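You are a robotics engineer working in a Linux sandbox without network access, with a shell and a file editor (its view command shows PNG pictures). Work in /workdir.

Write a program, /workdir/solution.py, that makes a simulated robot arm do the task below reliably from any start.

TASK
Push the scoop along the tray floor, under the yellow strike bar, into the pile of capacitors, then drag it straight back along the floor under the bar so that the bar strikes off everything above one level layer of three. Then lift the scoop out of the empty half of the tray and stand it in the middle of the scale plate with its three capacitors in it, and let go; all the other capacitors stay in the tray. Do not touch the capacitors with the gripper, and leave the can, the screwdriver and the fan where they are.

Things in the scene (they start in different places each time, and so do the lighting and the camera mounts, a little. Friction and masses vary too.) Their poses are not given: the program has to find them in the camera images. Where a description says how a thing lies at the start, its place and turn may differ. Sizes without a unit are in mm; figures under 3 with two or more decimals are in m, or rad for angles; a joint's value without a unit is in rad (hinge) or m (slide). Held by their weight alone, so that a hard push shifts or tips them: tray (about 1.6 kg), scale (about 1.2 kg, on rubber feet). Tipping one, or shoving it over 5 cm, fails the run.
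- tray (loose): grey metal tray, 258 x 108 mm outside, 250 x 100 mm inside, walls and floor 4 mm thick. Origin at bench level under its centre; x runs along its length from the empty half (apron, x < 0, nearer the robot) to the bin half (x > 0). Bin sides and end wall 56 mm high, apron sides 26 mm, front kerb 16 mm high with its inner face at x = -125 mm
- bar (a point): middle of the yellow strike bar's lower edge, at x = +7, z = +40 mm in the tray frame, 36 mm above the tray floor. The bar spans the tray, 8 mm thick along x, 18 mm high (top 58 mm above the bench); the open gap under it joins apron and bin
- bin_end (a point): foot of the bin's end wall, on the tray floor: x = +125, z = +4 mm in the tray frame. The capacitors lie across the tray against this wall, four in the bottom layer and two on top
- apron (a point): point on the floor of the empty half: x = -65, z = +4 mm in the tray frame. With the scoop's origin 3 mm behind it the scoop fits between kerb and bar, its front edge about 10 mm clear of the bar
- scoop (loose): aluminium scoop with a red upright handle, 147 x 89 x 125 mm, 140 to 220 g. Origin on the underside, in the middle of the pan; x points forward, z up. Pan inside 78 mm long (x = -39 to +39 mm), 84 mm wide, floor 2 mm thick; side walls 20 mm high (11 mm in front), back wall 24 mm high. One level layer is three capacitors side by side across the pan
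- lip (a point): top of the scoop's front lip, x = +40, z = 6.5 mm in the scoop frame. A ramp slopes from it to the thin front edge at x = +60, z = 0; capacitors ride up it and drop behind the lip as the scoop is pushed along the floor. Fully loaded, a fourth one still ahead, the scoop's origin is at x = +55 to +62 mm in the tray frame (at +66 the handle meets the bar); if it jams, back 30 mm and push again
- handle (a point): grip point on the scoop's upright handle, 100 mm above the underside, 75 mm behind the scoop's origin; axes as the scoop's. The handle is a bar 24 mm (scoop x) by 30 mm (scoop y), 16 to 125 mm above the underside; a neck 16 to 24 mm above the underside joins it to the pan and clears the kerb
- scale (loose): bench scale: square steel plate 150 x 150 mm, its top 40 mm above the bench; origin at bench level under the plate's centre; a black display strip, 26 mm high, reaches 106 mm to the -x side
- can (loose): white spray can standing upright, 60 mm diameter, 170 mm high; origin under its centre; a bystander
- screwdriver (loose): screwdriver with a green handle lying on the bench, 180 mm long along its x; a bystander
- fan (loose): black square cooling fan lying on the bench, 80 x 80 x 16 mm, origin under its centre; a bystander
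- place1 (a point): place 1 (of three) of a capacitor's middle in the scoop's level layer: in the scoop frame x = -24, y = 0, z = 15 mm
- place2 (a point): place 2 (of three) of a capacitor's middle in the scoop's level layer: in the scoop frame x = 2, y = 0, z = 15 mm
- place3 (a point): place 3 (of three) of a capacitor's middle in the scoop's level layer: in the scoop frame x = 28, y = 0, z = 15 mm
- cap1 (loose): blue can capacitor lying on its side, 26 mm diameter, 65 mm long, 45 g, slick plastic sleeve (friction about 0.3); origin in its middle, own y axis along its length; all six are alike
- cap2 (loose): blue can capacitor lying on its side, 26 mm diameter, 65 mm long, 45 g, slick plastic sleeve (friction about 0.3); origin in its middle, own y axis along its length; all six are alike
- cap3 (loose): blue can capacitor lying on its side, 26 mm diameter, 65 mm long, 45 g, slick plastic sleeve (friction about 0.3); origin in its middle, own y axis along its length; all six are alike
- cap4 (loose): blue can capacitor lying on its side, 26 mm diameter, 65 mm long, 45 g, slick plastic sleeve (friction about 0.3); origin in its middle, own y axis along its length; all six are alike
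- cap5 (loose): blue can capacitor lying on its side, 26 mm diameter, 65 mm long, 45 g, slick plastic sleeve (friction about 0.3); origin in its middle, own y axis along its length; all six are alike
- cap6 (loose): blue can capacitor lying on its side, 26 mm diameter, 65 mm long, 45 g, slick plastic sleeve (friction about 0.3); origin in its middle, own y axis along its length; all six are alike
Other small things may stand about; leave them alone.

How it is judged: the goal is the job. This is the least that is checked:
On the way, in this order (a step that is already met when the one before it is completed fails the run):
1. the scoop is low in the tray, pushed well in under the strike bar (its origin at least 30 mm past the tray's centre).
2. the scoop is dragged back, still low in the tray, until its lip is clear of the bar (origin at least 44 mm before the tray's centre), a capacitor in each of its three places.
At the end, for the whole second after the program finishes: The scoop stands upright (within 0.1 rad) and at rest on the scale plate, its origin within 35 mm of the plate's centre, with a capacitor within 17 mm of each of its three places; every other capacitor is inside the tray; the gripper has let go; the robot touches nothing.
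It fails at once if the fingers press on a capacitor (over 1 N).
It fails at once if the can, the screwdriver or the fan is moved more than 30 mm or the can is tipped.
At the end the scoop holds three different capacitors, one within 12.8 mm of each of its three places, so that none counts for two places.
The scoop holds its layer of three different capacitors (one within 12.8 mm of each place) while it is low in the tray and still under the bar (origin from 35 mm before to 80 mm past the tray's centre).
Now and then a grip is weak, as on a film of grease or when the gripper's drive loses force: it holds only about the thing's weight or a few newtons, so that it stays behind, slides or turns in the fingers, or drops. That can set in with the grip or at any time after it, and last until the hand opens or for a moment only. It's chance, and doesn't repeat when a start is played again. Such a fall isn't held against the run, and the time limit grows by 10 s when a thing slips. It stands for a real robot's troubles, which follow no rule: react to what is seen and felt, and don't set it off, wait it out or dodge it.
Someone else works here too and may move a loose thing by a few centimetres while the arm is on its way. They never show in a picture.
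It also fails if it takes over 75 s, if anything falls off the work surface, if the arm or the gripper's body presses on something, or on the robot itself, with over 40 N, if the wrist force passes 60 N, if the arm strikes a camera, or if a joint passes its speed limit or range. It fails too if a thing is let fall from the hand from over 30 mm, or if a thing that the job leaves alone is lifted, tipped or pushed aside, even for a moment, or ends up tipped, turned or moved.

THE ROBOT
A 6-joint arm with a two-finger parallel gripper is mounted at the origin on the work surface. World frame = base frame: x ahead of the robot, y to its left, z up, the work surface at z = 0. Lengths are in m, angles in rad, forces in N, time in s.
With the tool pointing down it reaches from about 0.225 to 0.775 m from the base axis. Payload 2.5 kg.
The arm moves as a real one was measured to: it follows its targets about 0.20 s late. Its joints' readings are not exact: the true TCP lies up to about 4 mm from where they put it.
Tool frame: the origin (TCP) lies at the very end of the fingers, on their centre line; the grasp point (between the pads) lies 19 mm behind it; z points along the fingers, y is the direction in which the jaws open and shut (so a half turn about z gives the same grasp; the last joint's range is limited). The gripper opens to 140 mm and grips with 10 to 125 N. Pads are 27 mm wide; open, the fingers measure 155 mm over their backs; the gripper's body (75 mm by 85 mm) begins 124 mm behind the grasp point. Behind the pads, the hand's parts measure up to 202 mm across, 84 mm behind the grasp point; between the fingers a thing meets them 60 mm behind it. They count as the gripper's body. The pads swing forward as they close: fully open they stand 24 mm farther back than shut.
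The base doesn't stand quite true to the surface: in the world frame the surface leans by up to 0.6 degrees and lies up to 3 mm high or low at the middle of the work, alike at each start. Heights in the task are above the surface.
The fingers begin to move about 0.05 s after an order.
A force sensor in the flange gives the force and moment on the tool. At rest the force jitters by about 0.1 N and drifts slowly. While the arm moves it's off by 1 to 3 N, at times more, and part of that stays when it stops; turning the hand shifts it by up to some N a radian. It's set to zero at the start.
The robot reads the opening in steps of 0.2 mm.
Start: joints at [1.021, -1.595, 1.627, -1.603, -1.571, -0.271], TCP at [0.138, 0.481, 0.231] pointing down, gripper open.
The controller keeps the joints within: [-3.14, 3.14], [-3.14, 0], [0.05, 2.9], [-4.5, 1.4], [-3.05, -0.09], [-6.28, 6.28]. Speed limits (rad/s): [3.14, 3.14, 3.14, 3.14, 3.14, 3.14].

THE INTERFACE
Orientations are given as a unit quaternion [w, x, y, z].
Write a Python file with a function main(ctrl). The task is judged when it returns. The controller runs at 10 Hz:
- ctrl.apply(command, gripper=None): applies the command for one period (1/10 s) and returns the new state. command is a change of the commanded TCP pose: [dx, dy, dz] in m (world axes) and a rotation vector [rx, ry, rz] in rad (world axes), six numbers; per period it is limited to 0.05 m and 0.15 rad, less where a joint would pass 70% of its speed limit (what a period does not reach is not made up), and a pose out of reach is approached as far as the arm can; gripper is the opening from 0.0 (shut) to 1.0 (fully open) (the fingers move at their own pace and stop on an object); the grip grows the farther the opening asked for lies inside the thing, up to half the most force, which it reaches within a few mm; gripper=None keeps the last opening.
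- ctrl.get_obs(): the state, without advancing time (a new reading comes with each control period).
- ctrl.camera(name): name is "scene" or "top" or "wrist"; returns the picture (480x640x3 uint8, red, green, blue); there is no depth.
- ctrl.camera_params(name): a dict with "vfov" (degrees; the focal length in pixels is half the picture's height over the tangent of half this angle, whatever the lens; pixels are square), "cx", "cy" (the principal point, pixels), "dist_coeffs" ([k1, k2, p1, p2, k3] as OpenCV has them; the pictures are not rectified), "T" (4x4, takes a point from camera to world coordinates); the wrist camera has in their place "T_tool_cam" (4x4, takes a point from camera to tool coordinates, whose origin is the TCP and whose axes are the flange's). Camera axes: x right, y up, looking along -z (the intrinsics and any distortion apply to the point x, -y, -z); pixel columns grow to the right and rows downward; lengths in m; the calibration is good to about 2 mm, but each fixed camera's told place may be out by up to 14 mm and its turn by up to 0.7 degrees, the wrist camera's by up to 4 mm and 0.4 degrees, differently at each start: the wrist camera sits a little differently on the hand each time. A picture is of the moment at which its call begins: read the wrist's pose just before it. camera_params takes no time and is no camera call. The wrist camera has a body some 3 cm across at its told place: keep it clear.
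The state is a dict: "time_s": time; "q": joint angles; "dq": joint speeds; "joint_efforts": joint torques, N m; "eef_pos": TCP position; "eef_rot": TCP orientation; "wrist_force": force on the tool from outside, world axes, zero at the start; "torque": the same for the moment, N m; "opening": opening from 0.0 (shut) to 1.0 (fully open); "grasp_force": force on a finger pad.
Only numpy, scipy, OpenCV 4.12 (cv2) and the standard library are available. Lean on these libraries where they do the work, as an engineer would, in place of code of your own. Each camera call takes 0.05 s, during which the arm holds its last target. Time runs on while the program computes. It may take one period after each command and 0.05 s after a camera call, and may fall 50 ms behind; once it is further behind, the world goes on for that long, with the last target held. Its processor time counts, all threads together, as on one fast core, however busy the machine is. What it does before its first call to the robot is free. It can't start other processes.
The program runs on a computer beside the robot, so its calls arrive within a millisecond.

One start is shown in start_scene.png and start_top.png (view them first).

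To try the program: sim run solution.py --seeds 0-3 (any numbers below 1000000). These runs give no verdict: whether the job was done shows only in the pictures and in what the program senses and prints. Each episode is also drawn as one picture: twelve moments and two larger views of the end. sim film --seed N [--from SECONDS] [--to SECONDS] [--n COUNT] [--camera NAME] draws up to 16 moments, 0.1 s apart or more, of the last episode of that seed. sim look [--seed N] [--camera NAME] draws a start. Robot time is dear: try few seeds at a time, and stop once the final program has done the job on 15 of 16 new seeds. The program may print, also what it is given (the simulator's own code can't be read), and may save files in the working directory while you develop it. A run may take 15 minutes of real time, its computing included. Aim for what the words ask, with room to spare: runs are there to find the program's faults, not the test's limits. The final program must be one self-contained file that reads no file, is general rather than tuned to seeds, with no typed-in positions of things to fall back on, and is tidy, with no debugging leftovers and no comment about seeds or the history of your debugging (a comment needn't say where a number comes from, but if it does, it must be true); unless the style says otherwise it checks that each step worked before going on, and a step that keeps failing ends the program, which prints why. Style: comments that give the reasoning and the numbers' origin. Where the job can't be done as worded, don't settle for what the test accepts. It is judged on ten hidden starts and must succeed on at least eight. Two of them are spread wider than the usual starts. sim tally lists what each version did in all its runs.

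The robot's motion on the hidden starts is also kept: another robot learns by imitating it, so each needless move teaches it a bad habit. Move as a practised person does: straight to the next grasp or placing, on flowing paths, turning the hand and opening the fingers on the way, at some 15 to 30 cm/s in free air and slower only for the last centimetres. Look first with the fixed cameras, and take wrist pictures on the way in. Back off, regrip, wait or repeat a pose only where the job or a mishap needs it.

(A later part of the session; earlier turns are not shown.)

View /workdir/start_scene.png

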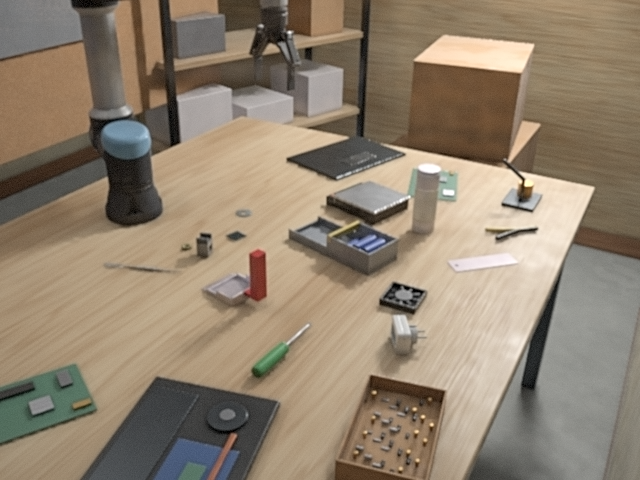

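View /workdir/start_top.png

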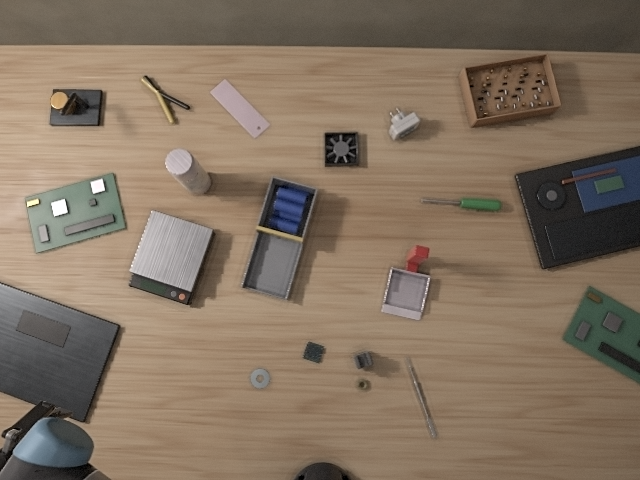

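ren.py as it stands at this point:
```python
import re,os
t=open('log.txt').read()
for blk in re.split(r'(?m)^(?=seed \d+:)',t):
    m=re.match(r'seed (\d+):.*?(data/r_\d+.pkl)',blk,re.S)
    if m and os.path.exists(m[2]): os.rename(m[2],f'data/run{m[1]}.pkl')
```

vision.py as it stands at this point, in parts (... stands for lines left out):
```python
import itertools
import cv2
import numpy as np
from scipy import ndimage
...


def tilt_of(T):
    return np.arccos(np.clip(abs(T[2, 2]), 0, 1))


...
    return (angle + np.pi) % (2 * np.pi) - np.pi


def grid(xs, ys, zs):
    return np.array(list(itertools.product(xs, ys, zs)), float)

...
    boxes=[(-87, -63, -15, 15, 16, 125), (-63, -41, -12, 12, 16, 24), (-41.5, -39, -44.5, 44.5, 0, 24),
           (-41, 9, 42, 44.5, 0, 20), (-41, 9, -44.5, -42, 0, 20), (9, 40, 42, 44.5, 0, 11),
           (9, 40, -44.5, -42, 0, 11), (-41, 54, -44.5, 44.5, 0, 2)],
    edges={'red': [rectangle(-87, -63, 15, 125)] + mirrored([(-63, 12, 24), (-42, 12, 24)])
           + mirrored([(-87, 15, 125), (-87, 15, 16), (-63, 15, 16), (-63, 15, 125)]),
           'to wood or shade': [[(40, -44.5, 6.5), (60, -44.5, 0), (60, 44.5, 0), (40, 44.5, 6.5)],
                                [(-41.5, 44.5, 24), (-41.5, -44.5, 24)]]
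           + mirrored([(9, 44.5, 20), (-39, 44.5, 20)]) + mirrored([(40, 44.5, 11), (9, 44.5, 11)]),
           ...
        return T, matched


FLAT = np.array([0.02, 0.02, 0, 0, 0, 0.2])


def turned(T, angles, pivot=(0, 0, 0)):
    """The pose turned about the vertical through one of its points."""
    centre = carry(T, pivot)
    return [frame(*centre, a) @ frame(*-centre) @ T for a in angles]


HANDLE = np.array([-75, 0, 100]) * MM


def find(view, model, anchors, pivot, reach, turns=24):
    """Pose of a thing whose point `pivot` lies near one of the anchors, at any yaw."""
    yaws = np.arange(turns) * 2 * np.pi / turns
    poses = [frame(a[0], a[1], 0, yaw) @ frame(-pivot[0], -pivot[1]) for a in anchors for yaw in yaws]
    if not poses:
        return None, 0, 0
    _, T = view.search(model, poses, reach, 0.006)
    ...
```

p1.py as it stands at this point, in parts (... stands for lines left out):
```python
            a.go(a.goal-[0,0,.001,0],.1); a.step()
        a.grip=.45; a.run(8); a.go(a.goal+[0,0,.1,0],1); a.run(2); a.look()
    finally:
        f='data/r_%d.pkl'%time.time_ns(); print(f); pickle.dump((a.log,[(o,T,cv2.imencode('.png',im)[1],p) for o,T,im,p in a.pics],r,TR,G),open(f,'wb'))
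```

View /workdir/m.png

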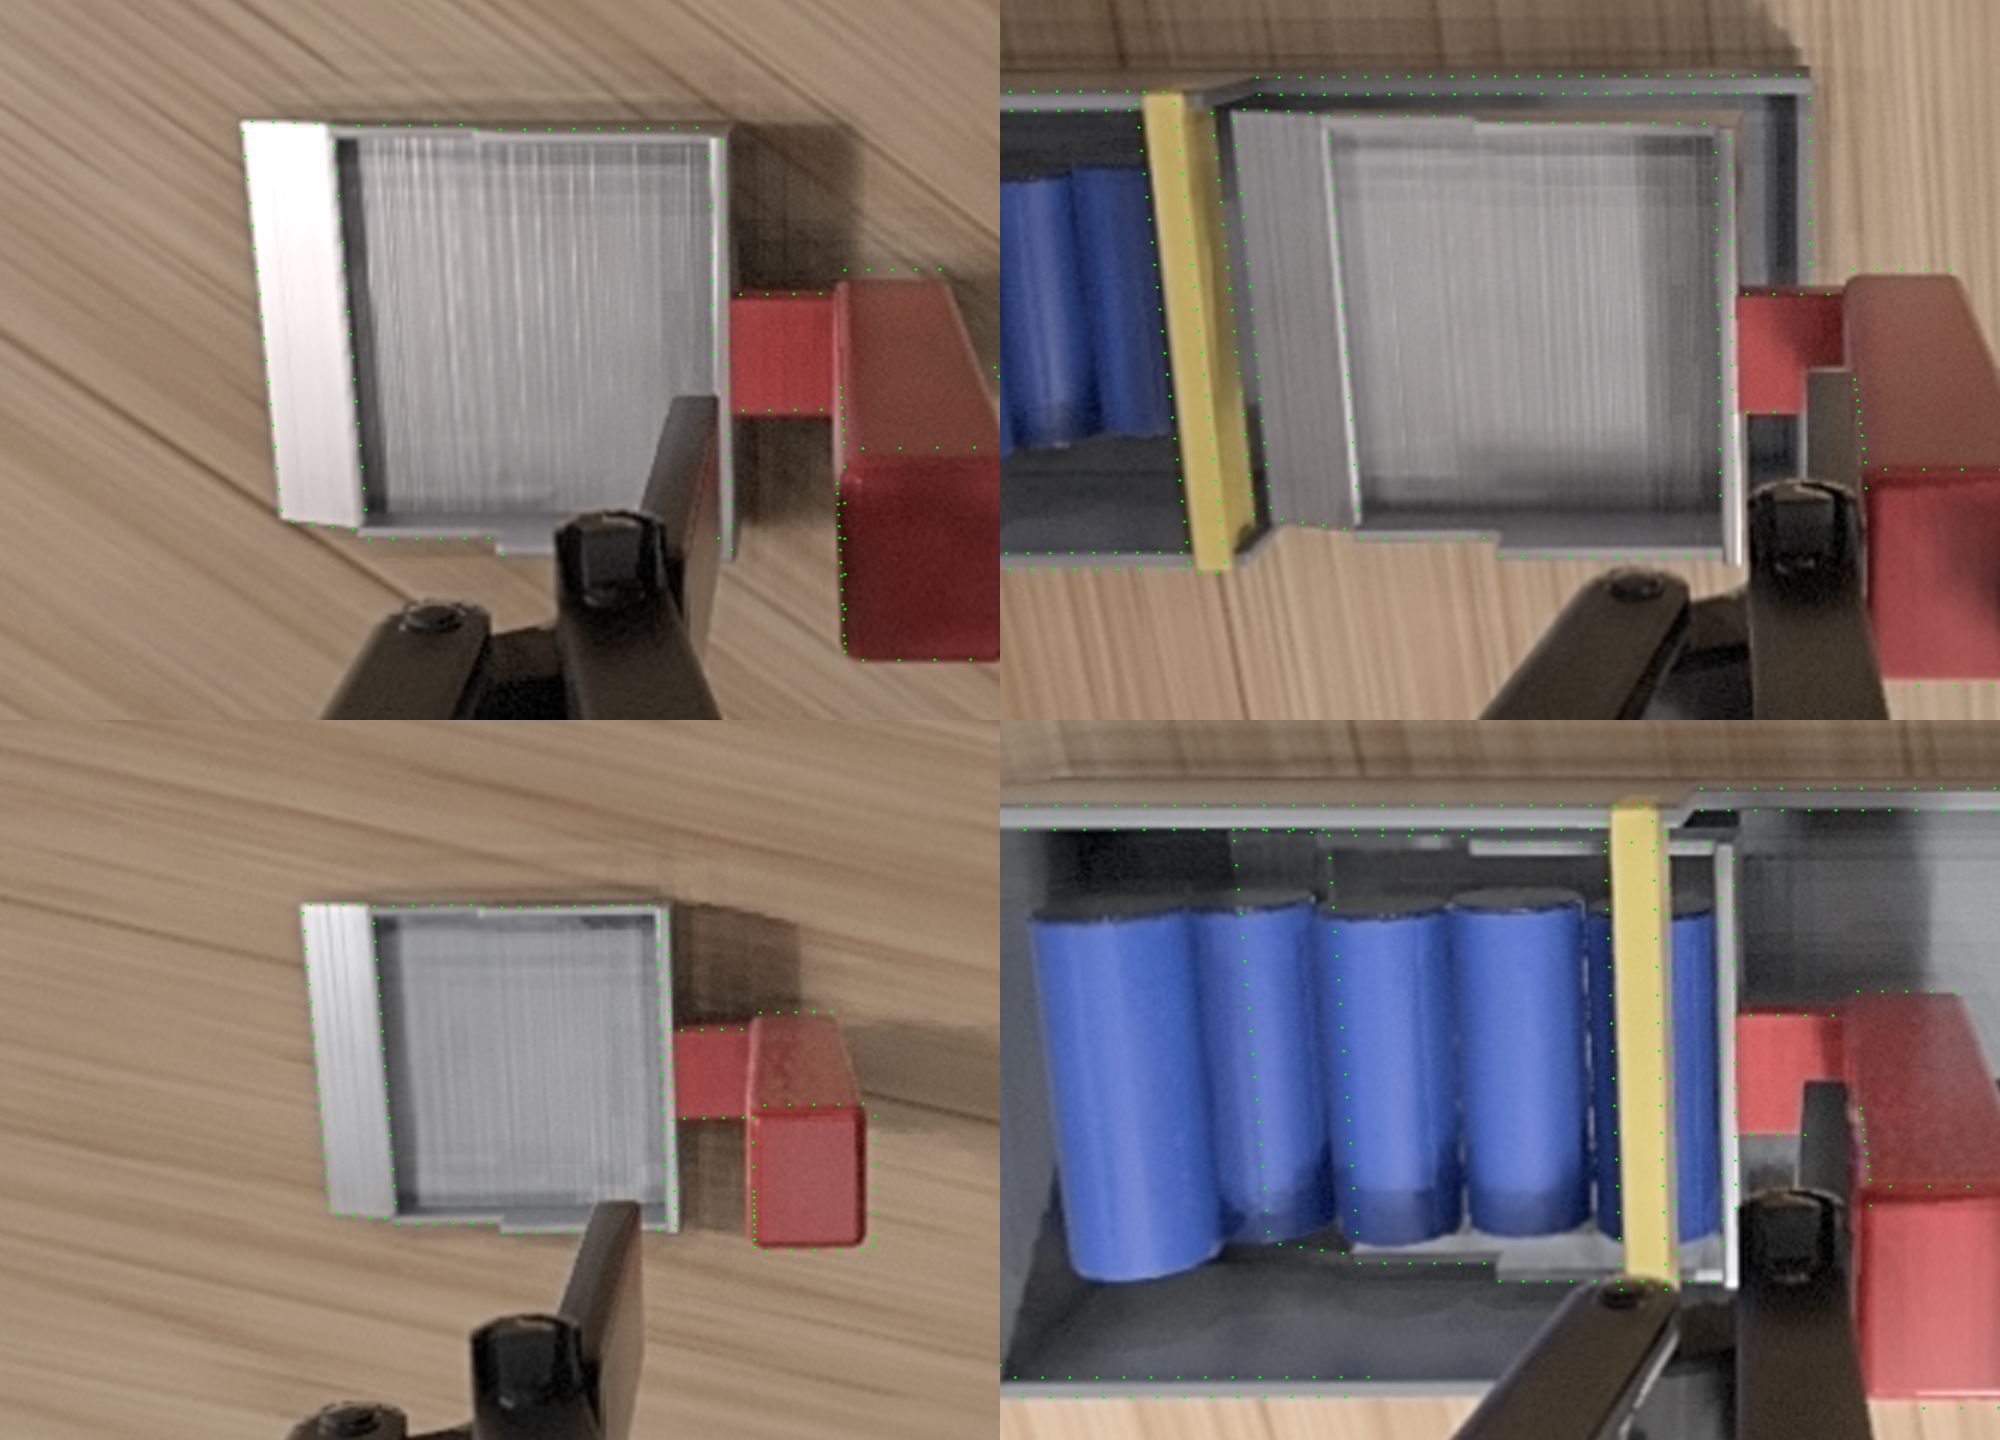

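```bash
cd /workdir; python3 - <<'E'
s=open('vision.py').read()
s=s[:s.index("FLAT = np.array")]
s=s.replace("""    edges={'red': [rectangle(-87, -63, 15, 125)] + mirrored([(-63, 12, 24), (-42, 12, 24)])
           + mirrored([(-87, 15, 125), (-87, 15, 16), (-63, 15, 16), (-63, 15, 125)]),
""","""    # Red edges are listed twice: nothing near them can be mistaken for them, so they count double.
    edges={'red': 2 * ([rectangle(-87, -63, 15, 125)] + mirrored([(-63, 12, 24), (-42, 12, 24)])
                       + mirrored([(-87, 15, 125), (-87, 15, 16), (-63, 15, 16), (-63, 15, 125)])),
""")
s=s.replace("import itertools\nimport cv2","import itertools\nfrom collections import namedtuple\n\nimport cv2")
s=s.replace('''def grid(xs''','''def turned(T, angles, pivot=(0, 0, 0)):
    """The pose turned by each angle about the vertical through one of its points."""
    centre = carry(T, pivot)
    return [frame(*centre, a) @ frame(*-centre) @ T for a in angles]


def leaned(T, rx, ry):
    """The pose tilted about its origin by a horizontal rotation vector."""
    T = T.copy()
    T[:3, :3] = Rotation.from_rotvec([rx, ry, 0]).as_matrix() @ T[:3, :3]
    return T


def grid(xs''')
s=s.replace("return np.arccos(np.clip(abs(T[2, 2]), 0, 1))","return np.arccos(np.clip(T[2, 2], -1, 1))")
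s=s.replace("import itertools\n",'''"""Scoop one level layer of three capacitors out of the tray and stand the scoop on the scale.

The top camera finds the things; the wrist camera, looking on the way, corrects every target by
fitting edge models. Heights are found by touch. The jaws close on the handle's front and back
faces: the push and the load's weight both try to pitch the scoop, and this way the pads carry
that moment by pressure rather than by friction.
"""
import itertools
''',1)
open('vision.py','w').write(s)
E
cat > control.py <<'E'
    def share(self, colour, points, others=()):
        """Mean of a colour map over those of the world points that are in sight (0 if none is)."""
        pixels = self.project(points)
        seen = self.inside(pixels)
        for other, T_other in others:
            seen &= ~other.hides(T_other, self.eye, points)
        columns, rows = np.rint(pixels[seen]).astype(int).T
        return self.colour[colour][rows, columns].mean() if seen.any() else 0.0


# Leeways for View.refine. The bench's height and lean are known to about 4 mm and 0.6 degrees.
FLAT = np.array([0.02, 0.02, 0, 0, 0, 0.2])
STANDING = np.array([0.01, 0.01, 0.004, 0.004, 0.004, 0.05])
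FREE = np.array([0.01, 0.01, 0.01, 0.1, 0.1, 0.1])

HANDLE_X = -75 * MM


class GiveUp(Exception):
    """The job cannot be finished."""


class Mishap(Exception):
    """A step went wrong in a way that another try may mend."""


class Thing:
    """A model and the present belief about where it is."""

    def __init__(self, name, model, view, anchors, pivot_x, turns=24):
        """Finds the thing in the top picture: its point (pivot_x, 0) lies near one of the anchors."""
        poses = [frame(a[0], a[1], 0, yaw) @ frame(-pivot_x) for a in anchors
                 for yaw in np.arange(turns) * 2 * np.pi / turns]
        if not poses:
            raise GiveUp(f'the {name} is not in the top picture')
        _, pose = view.search(model, poses, 0.024, 0.006)
        self.score, pose = view.search(model, turned(pose, np.radians(np.arange(-12, 13, 3))), 0.012, 0.003)
        self.pose, _ = view.refine(model, pose, FLAT)
        self.name, self.model = name, model
        self.level = 0.0        # height of what it stands on
        self.seen_from = None   # where the hand was at the last wrist sighting

    def sight(self, view, others):
        """Finds the thing again in a wrist picture. Returns whether it was seen well.

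        The search is wide every time: the top camera errs by up to 30 mm, and someone may move
        the thing by a few centimetres at any moment.
        """
        start = self.pose.copy()
        start[2, 3] = self.level
        _, pose = view.search(self.model, turned(start, np.radians(np.arange(-20, 21, 4))), 0.066, 0.006, others)
        _, pose = view.search(self.model, turned(pose, np.radians([-3, -1.5, 0, 1.5, 3])), 0.008, 0.002, others)
        pose, matched = view.refine(self.model, pose, STANDING, others)
        in_sight = len(view.visible_edges(self.model, pose, others)[0]) / len(self.model.points)
        self.quality = (matched, in_sight)
        if matched < 0.6 or in_sight < 0.4:
            return False
        # Keep the tilt as it was: the fit's own is mostly noise.
        self.pose = turned(start, [wrap(yaw_of(pose) - yaw_of(start))])[0]
        self.pose[:3, 3] = pose[:3, 3]
        return True


# ---------------------------------------------------------------- motion

DOWN = np.diag([1.0, -1, -1, 1])    # the tool pointing down, its x along the world's
PERIOD, PICTURE_TIME = 0.1, 0.05
TURN_RATE = 1.1                     # rad/s; stays under the controller's 0.15 rad a period

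Stroke = namedtuple('Stroke', 'change bend start cruise ramp')


def progress(stroke, t):
    """Share of a stroke done at time t: a cosine ramp up to speed, a cruise, a cosine ramp down."""
    def run_up(t):
        u = np.clip(t, 0, stroke.ramp)
        return u / 2 - stroke.ramp / (2 * np.pi) * np.sin(np.pi * u / stroke.ramp) + np.maximum(t - stroke.ramp, 0)
    return (run_up(t - stroke.start) - run_up(t - stroke.start - stroke.cruise)) / stroke.cruise


def still_to_go(strokes, t):
    """What the strokes have yet to add at time t. A bend bows the path out, most at half way."""
    shares = [progress(stroke, t) for stroke in strokes]
    return sum((1 - u) * (stroke.change - 4 * u * stroke.bend) for stroke, u in zip(strokes, shares))


def to_matrix(place):
    return leaned(frame(*place[:4]), *place[4:]) @ DOWN


def to_place(T, near_yaw):
    """A tool pose as (x, y, z, yaw, tilt about x, tilt about y), the yaw taken nearest near_yaw."""
    upright = T @ DOWN
    axis = np.cross([0, 0, 1], upright[:3, 2])
    tilt = axis[:2] / np.sinc(tilt_of(upright) / np.pi)
    return np.array([*T[:3, 3], near_yaw + wrap(yaw_of(leaned(upright, *-tilt)) - near_yaw), *tilt])


def up(height):
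    return np.array([0, 0, height, 0, 0, 0])


class Arm:
    """Moves the hand by a sum of smooth strokes.

    Strokes may overlap, which rounds the corners between them, and a correction from a picture is
    just one more small stroke, so the hand need not stop for it.
    """

    def __init__(self, ctrl):
        self.ctrl = ctrl
        self.obs = ctrl.get_obs()
        self.command = to_place(self.tool, 0.0)
        self.goal = self.command.copy()
        self.strokes, self.clock, self.ticks = [], 0.0, 0
        self.opening = None
        self.wrist_params = ctrl.camera_params('wrist')

    @property
    def tool(self):
        T = frame(*self.obs['eef_pos'])
        T[:3, :3] = Rotation.from_quat(np.roll(self.obs['eef_rot'], -1)).as_matrix()
        return T

    @property
    def place(self):
        return to_place(self.tool, self.command[3])

    @property
    def force(self):
        return np.array(self.obs['wrist_force'])

    @property
    def hand(self):
        """The fingers as an obstacle to sight."""
        return fingers(self.obs['opening']), self.tool

    def stroke(self, change, speed, ramp, delay=0.0, bend=np.zeros(6)):
        length = np.hypot(np.linalg.norm(change[:3]), 3 * np.linalg.norm(bend))
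        cruise = max(length / speed, np.linalg.norm(change[3:]) / TURN_RATE, 0.01)
        return Stroke(change, bend, self.clock + max(delay, 0), cruise, ramp)

    def start(self, stroke):
        """Adds a stroke; returns the time at which it will end."""
        self.strokes.append(stroke)
        self.goal = self.goal + stroke.change
        return stroke.start + stroke.cruise + stroke.ramp

    def shift(self, change, speed, ramp, delay=0.0):
        return self.start(self.stroke(change, speed, ramp, delay))

    def halt(self, here=False):
        """Drops all strokes. With `here` it also takes back the lead the command has on the arm."""
        self.strokes = []
        self.goal = self.place if here else self.command.copy()

    def step(self, look=False):
        """One control period. With `look`, every second one ends with a wrist picture, returned."""
        self.clock += PERIOD + look * PICTURE_TIME / 2
        self.strokes = [s for s in self.strokes if s.start + s.cruise + s.ramp > self.clock]
        change = self.goal - still_to_go(self.strokes, self.clock) - self.command
        # What the controller cuts off a step is lost, so keep under its limits: 0.05 m, 0.15 rad,
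        # and 0.22 rad for a joint (the base swings the hand round, the last joint turns it back).
        x, y = self.command[:2]
        swing = (x * change[1] - y * change[0]) / (x * x + y * y)
        change /= max(1, np.linalg.norm(change[:3]) / 0.045, np.linalg.norm(change[3:]) / 0.145,
                      abs(swing) / 0.17, abs(swing - change[3]) / 0.19)
        turn = to_matrix(self.command + change)[:3, :3] @ to_matrix(self.command)[:3, :3].T
        self.command = self.command + change
        self.obs = self.ctrl.apply([*change[:3], *Rotation.from_matrix(turn).as_rotvec()], self.opening)
        self.ticks += 1
        return self.look() if look and self.ticks % 2 == 0 else None

    def settle(self):
        """Runs until the strokes are done and the arm, 0.2 s behind, has all but caught up."""
        while self.strokes:
            self.step()
        for _ in range(5):
            if np.linalg.norm((self.place - self.goal)[:3]) < 2 * MM:
                break
            self.step()

    def look(self):
        self.obs = self.ctrl.get_obs()
        T_cam = self.tool @ self.wrist_params['T_tool_cam']
        return View('wrist', self.ctrl.camera('wrist'), self.wrist_params, T_cam)

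    def look_from_top(self):
        params = self.ctrl.camera_params('top')
        return View('top', self.ctrl.camera('top'), params, np.asarray(params['T']))


# ---------------------------------------------------------------- the job

OPEN = 60 / 140             # 18 mm of room on either side of the 24 mm handle
GRIP_HEIGHT = 70 * MM       # fingertips above the underside: 55 mm of pad on the handle, 16 mm over the bar
HOVER = 95 * MM             # this far above the grip the fingertips are 40 mm over the handle's top
OVER_CAN = 0.21             # fingertip height that clears the 170 mm can
CARRY_HEIGHT = 72 * MM      # the scoop's underside, 14 mm over the bar, the tallest thing on the way
TRAY_FLOOR, PLATE = 4 * MM, 40 * MM
APRON_X = -70 * MM          # leaves 13 mm to the bar in front and 13 mm to the kerb behind
FULL_X = 57 * MM            # fully loaded, by the task
DEEP_ENOUGH = 32 * MM       # a jam here or deeper is a full pan with two more in a row ahead (at 34 mm)
FAST, LADEN, DRAG, PUSH, CREEP = 0.30, 0.24, 0.10, 0.08, 0.018     # m/s
STIFFNESS = 4500            # N/m, measured pressing the scoop on the tray floor
TOUCH = 2.0                 # N, above the force noise of a slow straight move
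WEAK_GRIP = 25              # N; a sound grip reads about 61
TRIES = 7

# The scoop's outline from above, and room to keep between it and the can (found to about 25 mm).
OUTLINE = np.array([(-95, -15, 0), (-95, 15, 0), (-42, -45, 0), (-42, 45, 0), (10, -45, 0), (10, 45, 0),
                    (60, -45, 0), (60, 0, 0), (60, 45, 0)]) * MM
CAN_RADIUS, CAN_ROOM = 30 * MM, 55 * MM


class Job:
    def __init__(self, ctrl):
        self.arm = Arm(ctrl)
        top = self.arm.look_from_top()
        self.scoop = Thing('scoop', SCOOP, top, top.blobs('red', 0.08, 3e-4)[:2], HANDLE_X)
        self.tray = Thing('tray', TRAY, top, top.blobs('blue', 0.04, 1e-3)[:3], 75 * MM)
        self.scale = Thing('scale', SCALE, top, top.spots(0.15, 0.04, 4), 0)
        self.can = Thing('can', CAN, top, top.spots(0.06, 0.15, 8), 0, turns=1)
        self.held = None        # the scoop's pose in the tool frame, while it is gripped
        self.slid = False       # it has moved in this grip
        self.deepest = -np.inf  # how far the scoop has been pushed in, in the tray frame
        self.pushed = False     # the pan has been pushed into the pile
        self.filled = False     # it has been dragged back with its layer of three

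    def run(self):
        for _ in range(TRIES):
            try:
                if self.held is None:
                    self.take_scoop()
                if not self.filled:
                    if not self.in_tray():
                        self.deliver(self.tray, lambda: self.tray.pose @ frame(APRON_X, 0, TRAY_FLOOR))
                    self.fill()
                # The pan fits on the plate whichever way it points, so the hand need not turn.
                yaw = yaw_of(self.scoop_pose())
                self.deliver(self.scale, lambda: frame(*carry(self.scale.pose, (0, 0, PLATE)), yaw))
                self.let_go()
                return
            except Mishap as mishap:
                print(f'{self.arm.obs["time_s"]:.1f} s: {mishap}')
                self.recover()
        raise GiveUp(f'still not done after {TRIES} tries')

    # ---- where the scoop is

    def scoop_pose(self):
        return self.scoop.pose if self.held is None else self.arm.tool @ self.held

    def scoop_in_tray_frame(self):
        return np.linalg.inv(self.tray.pose) @ self.scoop_pose()

    def in_tray(self):
        T = self.scoop_in_tray_frame()
        return (-0.09 < T[0, 3] < 0.07 and abs(T[1, 3]) < 0.012 and T[2, 3] < 0.012
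                and abs(yaw_of(T)) < 0.2 and tilt_of(T) < 0.1)

    def hand_for(self, scoop_pose):
        return to_place(scoop_pose @ np.linalg.inv(self.held), self.arm.goal[3])

    def layer_is_level(self, view):
        """Blue over each of the three places, and none riding on the ramp."""
        def blue(x):
            points = grid((x - 6, x, x + 6), (-15, 0, 15), (25,)) * MM
            return view.share('blue', carry(self.scoop_pose(), points), [self.arm.hand])
        self.blues = [blue(x) for x in (-26, 0, 26, 52)]
        return all(blue(x) > 0.7 for x in (-26, 0, 26)) and blue(52) < 0.7

    def measure_hold(self, view):
        """The scoop's pose in the tool frame, allowing for a slide down between the pads."""
        tool, others = self.arm.tool, [self.arm.hand]
        if not self.filled:
            others.append((TRAY, self.tray.pose))
        poses = [tool @ frame(z=slide * MM) @ self.held for slide in range(-6, 55, 6)]
        _, pose = view.search(SCOOP, poses, 0.002, 0.002, others)
        pose, matched = view.refine(SCOOP, pose, np.array([0.002, 0.002, 0.004, 0.01, 0.01, 0.01]), others)
        return np.linalg.inv(tool) @ pose, matched

    def step(self, look=False):
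        """One period, watching the grip if there is one."""
        view = self.arm.step(look)
        if self.held is not None:
            if self.arm.obs['opening'] < 0.1:
                raise Mishap('the scoop has left the fingers')
            if self.arm.obs['grasp_force'] < WEAK_GRIP and not self.slid:
                raise Mishap('the grip has lost its force')
            if view is not None:
                hold, matched = self.measure_hold(view)
                self.dbg = (np.linalg.norm(hold[:3, 3] - self.held[:3, 3]), matched)
                if np.linalg.norm(hold[:3, 3] - self.held[:3, 3]) > 8 * MM:
                    raise Mishap('the scoop has slid in the fingers')
        return view

    def follow(self, thing, aim, view):
        """If the picture shows the thing, bends the motion by as much as aim() has moved sideways."""
        others = [self.arm.hand] + ([] if self.held is None else [(SCOOP, self.scoop_pose())])
        if view is None or not thing.sight(view, others):
            return 0.0
        thing.seen_from = self.arm.place
        change = (aim() - self.arm.goal) * [1, 1, 0, 1, 0, 0]
        size = np.linalg.norm(change * [1, 1, 0, 0.1, 0, 0])     # a turn counts at the pan, 0.1 m out
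        if size > 0.6 * MM:
            self.arm.shift(change, 0.15, 0.35)
        return size

    # ---- free moves

    def plan_crossing(self, goal, speed, delay):
        """The quickest level stroke to the goal that keeps from the robot's base and from the can."""
        arm = self.arm
        change = (goal - arm.goal) * [1, 1, 0, 1, 1, 1]
        sideways = np.array([-change[1], change[0], 0, 0, 0, 0]) / max(np.hypot(*change[:2]), 1e-6)
        other_way = change - [0, 0, 0, 2 * np.pi * np.sign(change[3]), 0, 0]
        # The last joint reads about (direction of reach - yaw) and ends at +-6.28.
        turnable = [c for c in (change, other_way) if abs(np.arctan2(goal[1], goal[0]) - arm.goal[3] - c[3]) < 5.6]

        def cost(stroke):
            u = np.linspace(0, 1, 17)[1:-1, None]
            places = arm.goal + u * stroke.change + 4 * u * (1 - u) * stroke.bend
            radii = np.hypot(places[:, 0], places[:, 1])
            trouble = max(0, 0.30 - radii.min()) + max(0, radii.max() - 0.74)
            if self.held is not None:
                outline = carry(DOWN @ self.held, OUTLINE) @ [1, 1j, 0]
                points = (places[:, :2] @ [1, 1j])[:, None] + np.exp(1j * places[:, 3:4]) * outline
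                room = np.abs(points - complex(*self.can.pose[:2, 3])).min() - CAN_RADIUS
                trouble += 3 * max(0, CAN_ROOM - room)
            return stroke.cruise + 2 * np.linalg.norm(stroke.bend) + 40 * trouble

        return min((arm.stroke(c, speed, 0.6, delay, bend * sideways)
                    for c in turnable for bend in np.arange(-6, 7) * 0.02), key=cost)

    def arrive_over(self, thing, aim):
        """Follows the thing until the hand is about to be over it and has seen it from near by."""
        arm = self.arm
        thing.seen_from = None
        patience = 12
        while patience:
            self.follow(thing, aim, self.step(look=True))
            soon = still_to_go(arm.strokes, arm.clock + 0.15) + np.zeros(6)
            if np.linalg.norm(soon * [1, 1, 0, 0.1, 0.1, 0.1]) < 5 * MM:
                if thing.seen_from is not None and np.hypot(*(thing.seen_from - arm.goal)[:2]) < 0.13:
                    return
                patience -= 1
        # Not found where it was believed to be: perhaps it was moved farther than the search reaches.
        raise Mishap(f'the wrist camera does not find the {thing.name}')

    # ---- taking the scoop

    def take_scoop(self):
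        arm, scoop = self.arm, self.scoop
        arm.opening = OPEN
        # Of the two grips, half a turn apart, take the one that needs less turning.
        grip = min((frame(HANDLE_X, 0, GRIP_HEIGHT, side * np.pi / 2) @ DOWN for side in (1, -1)),
                   key=lambda g: abs(to_place(scoop.pose @ g, arm.goal[3])[3] - arm.goal[3]))

        def aim(back=0.0):
            return to_place(scoop.pose @ grip @ frame(z=-back), arm.goal[3])

        off = np.linalg.inv(scoop.pose @ grip) @ arm.tool
        if np.hypot(*off[:2, 3]) > 10 * MM or abs(yaw_of(off)) > 0.2 or tilt_of(off) > 0.15:
            height = max(OVER_CAN, aim(HOVER)[2])
            risen = arm.shift(up(max(height - arm.goal[2], 0)), FAST, 0.3)
            there = arm.start(self.plan_crossing(aim(HOVER), FAST, risen - arm.clock - 0.3))
            arm.shift(up(aim(HOVER)[2] - arm.goal[2]), 0.12, 0.5, max(there - 0.85, risen) - arm.clock)
            self.arrive_over(scoop, lambda: aim(HOVER))

        free = arm.force
        arm.shift(aim() - arm.goal, 0.18, 0.4)
        while arm.strokes:
            moved = self.follow(scoop, aim, self.step(look=True))
            if moved > 12 * MM or arm.force[2] - free[2] > 10:
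                arm.halt(here=True)
                raise Mishap('the handle is not where the fingers were going')
        arm.step()
        self.close()

    def close(self):
        arm = self.arm
        arm.opening = 0.0
        for _ in range(8):
            arm.step()
            if arm.obs['grasp_force'] > 2 * WEAK_GRIP:
                break
        width = arm.obs['opening'] * 140
        if not 20 < width < 27:
            raise Mishap(f'the fingers shut to {width:.0f} mm, not on the 24 mm handle')
        # Closing centres the handle between the pads and squares it to them; only its place along
        # the pads stays as it was. The picture then gives the rest, with the wrist camera's own
        # offset in it, which cancels against the same offset in pictures of the tray and scale.
        before = np.linalg.inv(arm.tool) @ self.scoop.pose
        square = DOWN @ frame(yaw=np.pi / 2 * np.sign(yaw_of(DOWN @ before))) @ frame(-HANDLE_X)
        handle = carry(before, (HANDLE_X, 0, 0))
        guess = frame(handle[0], 0, handle[2]) @ square
        view, others = arm.look(), [arm.hand, (TRAY, self.tray.pose)]
        _, pose = view.search(SCOOP, [arm.tool @ guess], 0.008, 0.002, others)
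        pose, matched = view.refine(SCOOP, pose, np.array([0.004, 0.004, 0.002, 0.002, 0.002, 0.008]), others)
        self.dbg2 = matched
        self.held, self.slid = np.linalg.inv(arm.tool) @ pose, False
        self.scoop.pose = pose
        self.taken_at = arm.place
        self.weighed = None
        if self.filled and not self.layer_is_level(view):
            self.filled = self.pushed = False

    # ---- carrying and setting down

    def deliver(self, thing, spot):
        """Lifts the scoop, carries it over spot() on the thing and lowers it until it touches."""
        arm = self.arm

        def aim():
            return self.hand_for(spot())

        level = self.hand_for(frame(*self.scoop_pose()[:2, 3], CARRY_HEIGHT + thing.pose[2, 3], yaw_of(self.scoop_pose())))
        risen = arm.shift(up(level[2] - arm.goal[2]), 0.18, 0.35)
        # Set off sideways only as the lift tails off: by then a picture has shown that the scoop
        # came along, and it is above the tray's walls before it has moved a few millimetres.
        while arm.clock < risen - 0.25:
            self.step(look=True)
        arm.start(self.plan_crossing(aim(), LADEN if self.filled else FAST, 0))
        self.arrive_over(thing, aim)
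        self.lower(aim()[2], lambda view: self.follow(thing, aim, view))

    def lower(self, expected, follow):
        """Lowers the hand, creeping over the last millimetres, until the scoop is felt to stand."""
        arm = self.arm
        slowing = arm.shift(up(expected + 5 * MM - arm.goal[2]), 0.14, 0.35) - 0.3
        arm.shift(up(-16 * MM), CREEP, 0.1, slowing - arm.clock)
        forces = [arm.force[2]]
        for _ in range(40):
            moved = follow(self.step(look=arm.place[2] > expected + 20 * MM))
            free = np.median(forces[-5:])
            forces.append(arm.force[2])
            pressing, early = forces[-1] - free, arm.place[2] - expected
            if moved > 8 * MM:
                arm.halt(here=True)
                raise Mishap('the target moved while the scoop was coming down')
            if early > 8 * MM and pressing > 3 * TOUCH:
                arm.halt(here=True)
                raise Mishap(f'the scoop met something {early / MM:.0f} mm too high')
            if early <= 8 * MM and pressing > TOUCH:
                arm.halt(here=True)
                arm.goal[:2], arm.goal[3:] = arm.command[:2], arm.command[3:]
                arm.goal[2] += (pressing - TOUCH) / STIFFNESS
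                self.weighed = free
                self.dbg3 = (early, pressing)
                return
            if not arm.strokes and early < -10 * MM:
                break
        raise Mishap('the scoop found nothing to stand on')

    # ---- in the tray

    def slide_to(self, x, speed, ramp):
        """Starts a stroke along the tray's centre line; the height is left to keep_on_floor."""
        change = (self.hand_for(self.tray.pose @ frame(x)) - self.arm.goal) * [1, 1, 0, 1, 0, 0]
        return self.arm.shift(change, speed, ramp)

    def keep_on_floor(self):
        """Keeps the scoop lightly on the floor, which may lean by 1.5 mm over the length of a push.

        It corrects a quarter of the error each period, as the arm answers two periods late.
        """
        error = self.arm.force[2] - self.weighed - TOUCH
        self.arm.goal[2] += np.clip(0.25 * error / STIFFNESS, -0.25 * MM, 0.25 * MM)

    def fill(self):
        arm = self.arm
        if self.slid:
            raise Mishap('taking a fresh grip now that the scoop stands')
        if self.weighed is None:    # gripped where it stood, so the floor bears it now
            self.weighed = arm.force[2] - 2 * TOUCH
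        for attempt in range(4):
            if not self.pushed:
                self.push()
                if self.deepest < DEEP_ENOUGH:
                    print(f'jammed at {self.deepest / MM:.0f} mm; backing off to push again')
                    self.slide_to(self.scoop_in_tray_frame()[0, 3] - 30 * MM, DRAG, 0.2)
                    arm.settle()
                    continue
                self.pushed = True
            if self.drag_back():
                self.filled = True
                return
            print('the pan does not hold a level layer of three; pushing again')
            self.pushed = False
        raise GiveUp('four pushes did not fill the scoop')

    def push(self):
        """Pushes in to the full depth, or until the capacitors stand solid against the end wall.

        The tray starts to slide at about 7 N. A push at the pan shows best in the moment at the
        flange, 0.3 m above it: floor friction gives up to 0.3 Nm, a sliding tray 1.6 Nm or more.
        """
        arm = self.arm
        across = self.tray.pose[:3, 1]
        free = np.dot(arm.obs['torque'], across)
        self.slide_to(FULL_X, PUSH, 0.3)
        self.jam = False
        while arm.strokes or self.scoop_in_tray_frame()[0, 3] < FULL_X - 4 * MM:
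            self.step()
            if np.dot(arm.obs['torque'], across) - free > 1.0:
                self.jam = True
                height = arm.goal[2]
                arm.halt(here=True)
                arm.goal[2] = height
                break
            if not arm.strokes and np.linalg.norm((arm.place - arm.goal)[:2]) < 3 * MM:
                break
            self.keep_on_floor()
        self.tray.sight(arm.look(), [arm.hand, (SCOOP, self.scoop_pose())])
        self.deepest = max(self.deepest, self.scoop_in_tray_frame()[0, 3])

    def drag_back(self):
        """Drags the scoop back to the apron. Returns whether it came with a level layer of three."""
        arm = self.arm
        self.slide_to(APRON_X, DRAG, 0.35)
        while True:
            view = self.step(look=True)
            self.keep_on_floor()
            self.follow(self.tray, lambda: self.hand_for(self.tray.pose @ frame(APRON_X)), view)
            # From here on the front edge is behind the bar, and the whole pan can be seen.
            if self.scoop_in_tray_frame()[0, 3] < -58 * MM or not arm.strokes:
                return self.layer_is_level(view or arm.look())

    # ---- on the scale

    def let_go(self):
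        arm = self.arm
        self.scoop.pose = self.scoop_pose()
        self.scoop.level = self.scoop.pose[2, 3]
        self.step()
        self.held, arm.opening = None, OPEN
        for _ in range(8):
            arm.step()
            if arm.obs['opening'] > 0.6 * OPEN:
                break
        arm.shift(up(HOVER), 0.22, 0.35)
        while arm.strokes:
            arm.step()
        view = arm.look()
        if not self.scoop.sight(view, [arm.hand]):
            raise Mishap('the scoop is not standing as it was put')
        self.scale.sight(view, [arm.hand, (SCOOP, self.scoop.pose)])
        off_centre = np.hypot(*(self.scoop.pose - self.scale.pose)[:2, 3])
        if off_centre > 20 * MM or not self.layer_is_level(view):
            raise Mishap('the scoop is off the middle of the plate or has lost its layer')
        print(f'done: three capacitors in the scoop, {off_centre / MM:.0f} mm from the middle of the plate '
              f'(pushed in to {self.deepest / MM:.0f} mm)')

    # ---- after a mishap

    def recover(self):
        raise GiveUp('no recovery')


def main(ctrl):
    try:
        Job(ctrl).run()
    except GiveUp as reason:
        print(f'stopped: {reason}')
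E
cat > wrap.py <<'E'


# ======== dev wrapper
import pickle, time, traceback
_main = main
np.set_printoptions(precision=1, suppress=True, linewidth=200)
class Rec:
    def __init__(s, c): s.c=c; s.log=[]; s.pics=[]; s.notes=[]
    def get_obs(s): return s.c.get_obs()
    def camera_params(s,n): return s.c.camera_params(n)
    def camera(s,n):
        o=s.c.get_obs(); im=s.c.camera(n); s.pics.append((n,o,im,s.c.camera_params(n))); return im
    def apply(s,cmd,g=None):
        g=HOOK(s,g); o=s.c.apply(cmd,g); s.log.append((np.array(cmd),g,o)); return o
def HOOK(s,g): return g
def main(ctrl):
    r=Rec(ctrl); J=[]
    def note(*a): r.notes.append('%.2f '%ctrl.get_obs()['time_s']+' '.join(str(x) for x in a))
    def P(T): return '%s y%.1f t%.1f'%(T[:3,3]*1e3,np.degrees(yaw_of(T)),np.degrees(min(tilt_of(T),np.pi-tilt_of(T))))
    def wrapm(cls,name,f):
        orig=getattr(cls,name)
        def w(self,*a,**k):
            if cls is Job and not J: J.append(self); r.job=self
            if f is None: note('>',name); r.phase=name
            out=orig(self,*a,**k)
            if f: f(self,a,out)
            return out
        setattr(cls,name,w)
    for n in ('take_scoop','close','deliver','lower','push','drag_back','let_go','recover'): wrapm(Job,n,None)
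    wrapm(Thing,'sight',lambda s,a,o: note('  sight',s.name,o,P(s.pose)))
    wrapm(View,'refine',lambda s,a,o: note('    refine m%.2f n%.2f'%(o[1],len(s.visible_edges(a[0],o[0],a[3] if len(a)>3 else ())[0])/len(a[0].points)),P(o[0])))
    wrapm(Job,'measure_hold',lambda s,a,o: note('  hold d',(o[0]-s.held)[:3,3]*1e3,'m%.2f'%o[1]))
    wrapm(Job,'close',lambda s,a,o: note('held',P(s.held)))
    wrapm(Job,'lower',lambda s,a,o: print('touch early %.1f F %.1f'%((s.arm.place[2]-a[0])*1e3,s.arm.force[2]-s.weighed),P(s.scoop_in_tray_frame()) if not s.filled else ''))
    T0=[]
    wrapm(Job,'push',lambda s,a,o: print('push',P(s.scoop_in_tray_frame())))
    wrapm(Job,'lower',lambda s,a,o: T0.append(s.tray.pose.copy()))
    wrapm(Job,'drag_back',lambda s,a,o: print('drag',o,P(s.scoop_in_tray_frame()),'tray moved',(s.tray.pose-T0[0])[:2,3]*1e3))
    wrapm(Job,'plan_crossing',lambda s,a,o: note('cross',o.change*1e3,o.bend*1e3,o.cruise))
    try: _main(r)
    except Exception: print(traceback.format_exc())
    print('end %.1f'%ctrl.get_obs()['time_s'])
    f='data/r_%d.pkl'%time.time_ns(); print(f)
    pickle.dump((r.log,[(n,o,cv2.imencode('.jpg',im,[1,98,cv2.IMWRITE_JPEG_SAMPLING_FACTOR,cv2.IMWRITE_JPEG_SAMPLING_FACTOR_444])[1],p) for n,o,im,p in r.pics],r.notes,T0),open(f,'wb'))
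E
cat > go.sh <<'E'
#!/bin/bash
# usage: go.sh seeds [extra python appended]
cd /workdir
python3 -c "open('solution.py','w').write(open('vision.py').read().rstrip()+'\n\n'+open('control.py').read())"
(cat solution.py wrap.py; echo "$2") > dev.py
sim run dev.py --seeds $1 > log.txt; python3 ren.py; grep -v 'data/r_\|printed:' log.txt | sed 's/peaks (forces.*limit)://'
E
cat > notes.py <<'E'
import pickle,sys
print('\n'.join(pickle.load(open(f'data/run{sys.argv[1]}.pkl','rb'))[2]))
E
chmod +x go.sh; mv data/run6.pkl data/old6.pkl; mv data/run7.pkl data/old7.pkl; ./go.sh 0-1; python3 notes.py 0
```

```text
seed 0: ran (11.91 s, 0.66 s of it while the program computed)
   {'wrist_N': 45.07, 'joint_speed': 0.36}
    touch early 0.7 F 38.8 [-68.5  -0.    5. ] y-0.2 t0.2
    push [53.   1.5 10.6] y0.3 t0.1
    10.5 s: the scoop has slid in the fingers
    stopped: no recovery
    end 10.5
seed 1: ran (8.18 s, 0.53 s of it while the program computed)
   {'wrist_N': 8.31, 'joint_speed': 0.37}
    6.9 s: the grip has lost its force
    stopped: no recovery
    end 6.9
seed 0 drawn, picture: /workdir/pics/film_27_0.png
seed 1 drawn, picture: /workdir/pics/film_27_1.png
2 run
0.12     refine m0.79 n0.78 [ 434.7 -350.7    0. ] y-18.7 t0.0
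0.17     refine m0.78 n0.94 [556.4 -98.5   0. ] y-17.1 t0.0
0.22     refine m0.96 n1.00 [596.  218.6   0. ] y-7.2 t0.0
0.22     refine m0.83 n0.75 [708.8 332.4   0. ] y-9.0 t0.0
0.22 > take_scoop
0.22 cross [ 226.  -807.3   -0.   -48.3    0.    -0. ] [38.5 10.8  0.   0.   0.   0. ] 2.822877667020875
0.47     refine m0.00 n0.00 [ 434.7 -350.7    0. ] y-41.7 t0.0
0.47   sight scoop False [ 434.7 -350.7    0. ] y-18.7 t0.0
0.72     refine m0.00 n0.00 [ 434.7 -350.7    0. ] y-41.7 t0.0
0.72   sight scoop False [ 434.7 -350.7    0. ] y-18.7 t0.0
0.97     refine m0.00 n0.00 [ 434.7 -350.7    0. ] y-41.7 t0.0
0.97   sight scoop False [ 434.7 -350.7    0. ] y-18.7 t0.0
1.22     refine m0.00 n0.00 [ 434.7 -350.7    0. ] y-41.7 t0.0
1.22   sight scoop False [ 434.7 -350.7    0. ] y-18.7 t0.0
1.47     refine m0.00 n0.00 [ 434.7 -350.7    0. ] y-41.7 t0.0
1.47   sight scoop False [ 434.7 -350.7    0. ] y-18.7 t0.0
1.72     refine m0.00 n0.00 [ 434.7 -350.7    0. ] y-41.7 t0.0
1.72   sight scoop False [ 434.7 -350.7    0. ] y-18.7 t0.0
1.97     refine m0.00 n0.00 [ 434.7 -350.7    0. ] y-41.7 t0.0
1.97   sight scoop False [ 434.7 -350.7    0. ] y-18.7 t0.0
2.22     refine m0.00 n0.00 [ 434.7 -350.7    0. ] y-41.7 t0.0
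2.22   sight scoop False [ 434.7 -350.7    0. ] y-18.7 t0.0
2.47     refine m0.00 n0.00 [ 500.7 -320.7    0. ] y-33.7 t0.0
2.47   sight scoop False [ 434.7 -350.7    0. ] y-18.7 t0.0
2.72     refine m0.67 n0.28 [ 425.9 -366.9   -0.7] y-25.0 t0.0
2.72   sight scoop False [ 434.7 -350.7    0. ] y-18.7 t0.0
2.97     refine m0.74 n0.60 [ 432.7 -351.8   -1.5] y-15.4 t0.0
2.97   sight scoop True [ 432.7 -351.8   -1.5] y-15.4 t0.0
3.22     refine m0.77 n0.70 [ 431.3 -354.9    0.1] y-17.6 t0.1
3.22   sight scoop True [ 431.3 -354.9    0.1] y-17.6 t0.0
3.47     refine m0.70 n0.66 [ 430.4 -355.4    3.6] y-17.7 t0.0
3.47   sight scoop True [ 430.4 -355.4    3.6] y-17.7 t0.0
3.72     refine m0.73 n0.54 [ 430.4 -355.6    3.5] y-17.5 t0.0
3.72   sight scoop True [ 430.4 -355.6    3.5] y-17.5 t0.0
3.97     refine m0.70 n0.58 [ 430.5 -355.8    3.3] y-17.6 t0.0
3.97   sight scoop True [ 430.5 -355.8    3.3] y-17.6 t0.0
4.22     refine m0.58 n0.59 [ 431.7 -353.3    2.5] y-17.4 t0.1
4.22   sight scoop False [ 430.5 -355.8    3.3] y-17.6 t0.0
4.42 > close
4.77     refine m0.82 n0.44 [ 430.9 -355.2    5.6] y-17.5 t0.1
4.77 held [ 0.7 75.1 65.1] y89.9 t0.0
4.77 > deliver
4.92     refine m0.84 n0.47 [ 431.2 -355.8    4.4] y-17.5 t0.5
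4.92   hold d [-0.5  0.4  1.2] m0.84
5.17     refine m0.83 n0.47 [ 430.6 -355.    11.3] y-17.7 t0.4
5.17   hold d [-0.5  0.4  1.8] m0.83
5.27 cross [ 58.7 276.4  -0.    7.4   0.2   0.2] [-0.  0.  0.  0.  0.  0.] 0.9418858911330593
5.42     refine m0.77 n0.44 [ 430.9 -355.7   44.9] y-17.3 t0.5
5.42   hold d [-0.8  0.3  1.7] m0.77
5.42     refine m0.00 n0.00 [556.4 -98.5   0. ] y-40.1 t0.0
5.42   sight tray False [556.4 -98.5   0. ] y-17.1 t0.0
5.67     refine m0.86 n0.44 [ 432.  -349.6   67.1] y-17.5 t0.3
5.67   hold d [-0.6  0.2  1.4] m0.86
5.67     refine m0.00 n0.00 [556.4 -98.5   0. ] y-40.1 t0.0
5.67   sight tray False [556.4 -98.5   0. ] y-17.1 t0.0
5.92     refine m0.78 n0.45 [ 439.9 -313.9   70.2] y-17.3 t0.2
5.92   hold d [-0.8  0.2  1.4] m0.78
5.92     refine m0.00 n0.00 [556.4 -98.5   0. ] y-40.1 t0.0
5.92   sight tray False [556.4 -98.5   0. ] y-17.1 t0.0
6.22     refine m0.79 n0.44 [ 455.  -245.9   70. ] y-17.1 t0.5
6.22   hold d [-1.   0.4  2. ] m0.79
6.27     refine m0.85 n0.27 [ 550.1 -101.3    2.2] y-16.0 t0.0
6.27   sight tray False [556.4 -98.5   0. ] y-17.1 t0.0
6.52     refine m0.79 n0.45 [ 470.5 -172.9   70.2] y-17.0 t0.3
6.52   hold d [-0.9  0.3  1.6] m0.79
6.58     refine m0.73 n0.54 [ 550.5 -101.1    2.8] y-16.1 t0.0
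6.58   sight tray True [ 550.5 -101.1    2.8] y-16.1 t0.0
6.67 > lower
6.83     refine m0.78 n0.46 [ 482.9 -110.1   70.1] y-16.8 t0.5
6.83   hold d [-0.8  0.4  1.6] m0.78
6.89     refine m0.88 n0.43 [ 550.9 -100.9    2.9] y-16.2 t0.0
6.89   sight tray True [ 550.9 -100.9    2.9] y-16.2 t0.0
7.14     refine m0.77 n0.46 [484.3 -84.9  64. ] y-16.0 t0.3
7.14   hold d [-0.6  0.3  1.1] m0.77
7.20     refine m0.80 n0.44 [ 551.1 -100.4    3.5] y-16.3 t0.0
7.20   sight tray True [ 551.1 -100.4    3.5] y-16.3 t0.0
7.45     refine m0.86 n0.47 [483.8 -81.   37.3] y-16.5 t0.4
7.45   hold d [ 0.5 -0.2 -0.3] m0.86
7.51     refine m0.66 n0.43 [ 551.  -100.6    2.8] y-16.0 t0.0
7.51   sight tray True [ 551.  -100.6    2.8] y-16.0 t0.0
7.91 > push
9.96     refine m0.86 n0.52 [ 551.9 -102.1    2.4] y-16.3 t0.0
9.96   sight tray True [ 551.9 -102.1    2.4] y-16.3 t0.0
9.96 > drag_back
10.21     refine m0.54 n0.35 [ 602.4 -117.6    6.1] y-15.9 t0.1
10.21   hold d [-2.1 -1.2  6.4] m0.54
10.27     refine m0.86 n0.53 [ 551.9 -102.1    2.3] y-16.4 t0.0
10.27   sight tray True [ 551.9 -102.1    2.3] y-16.4 t0.0
10.52     refine m0.68 n0.29 [ 596.3 -117.4   -0.8] y-16.0 t0.4
10.52   hold d [-3.6  5.2 13.2] m0.68
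10.52 > recover
```

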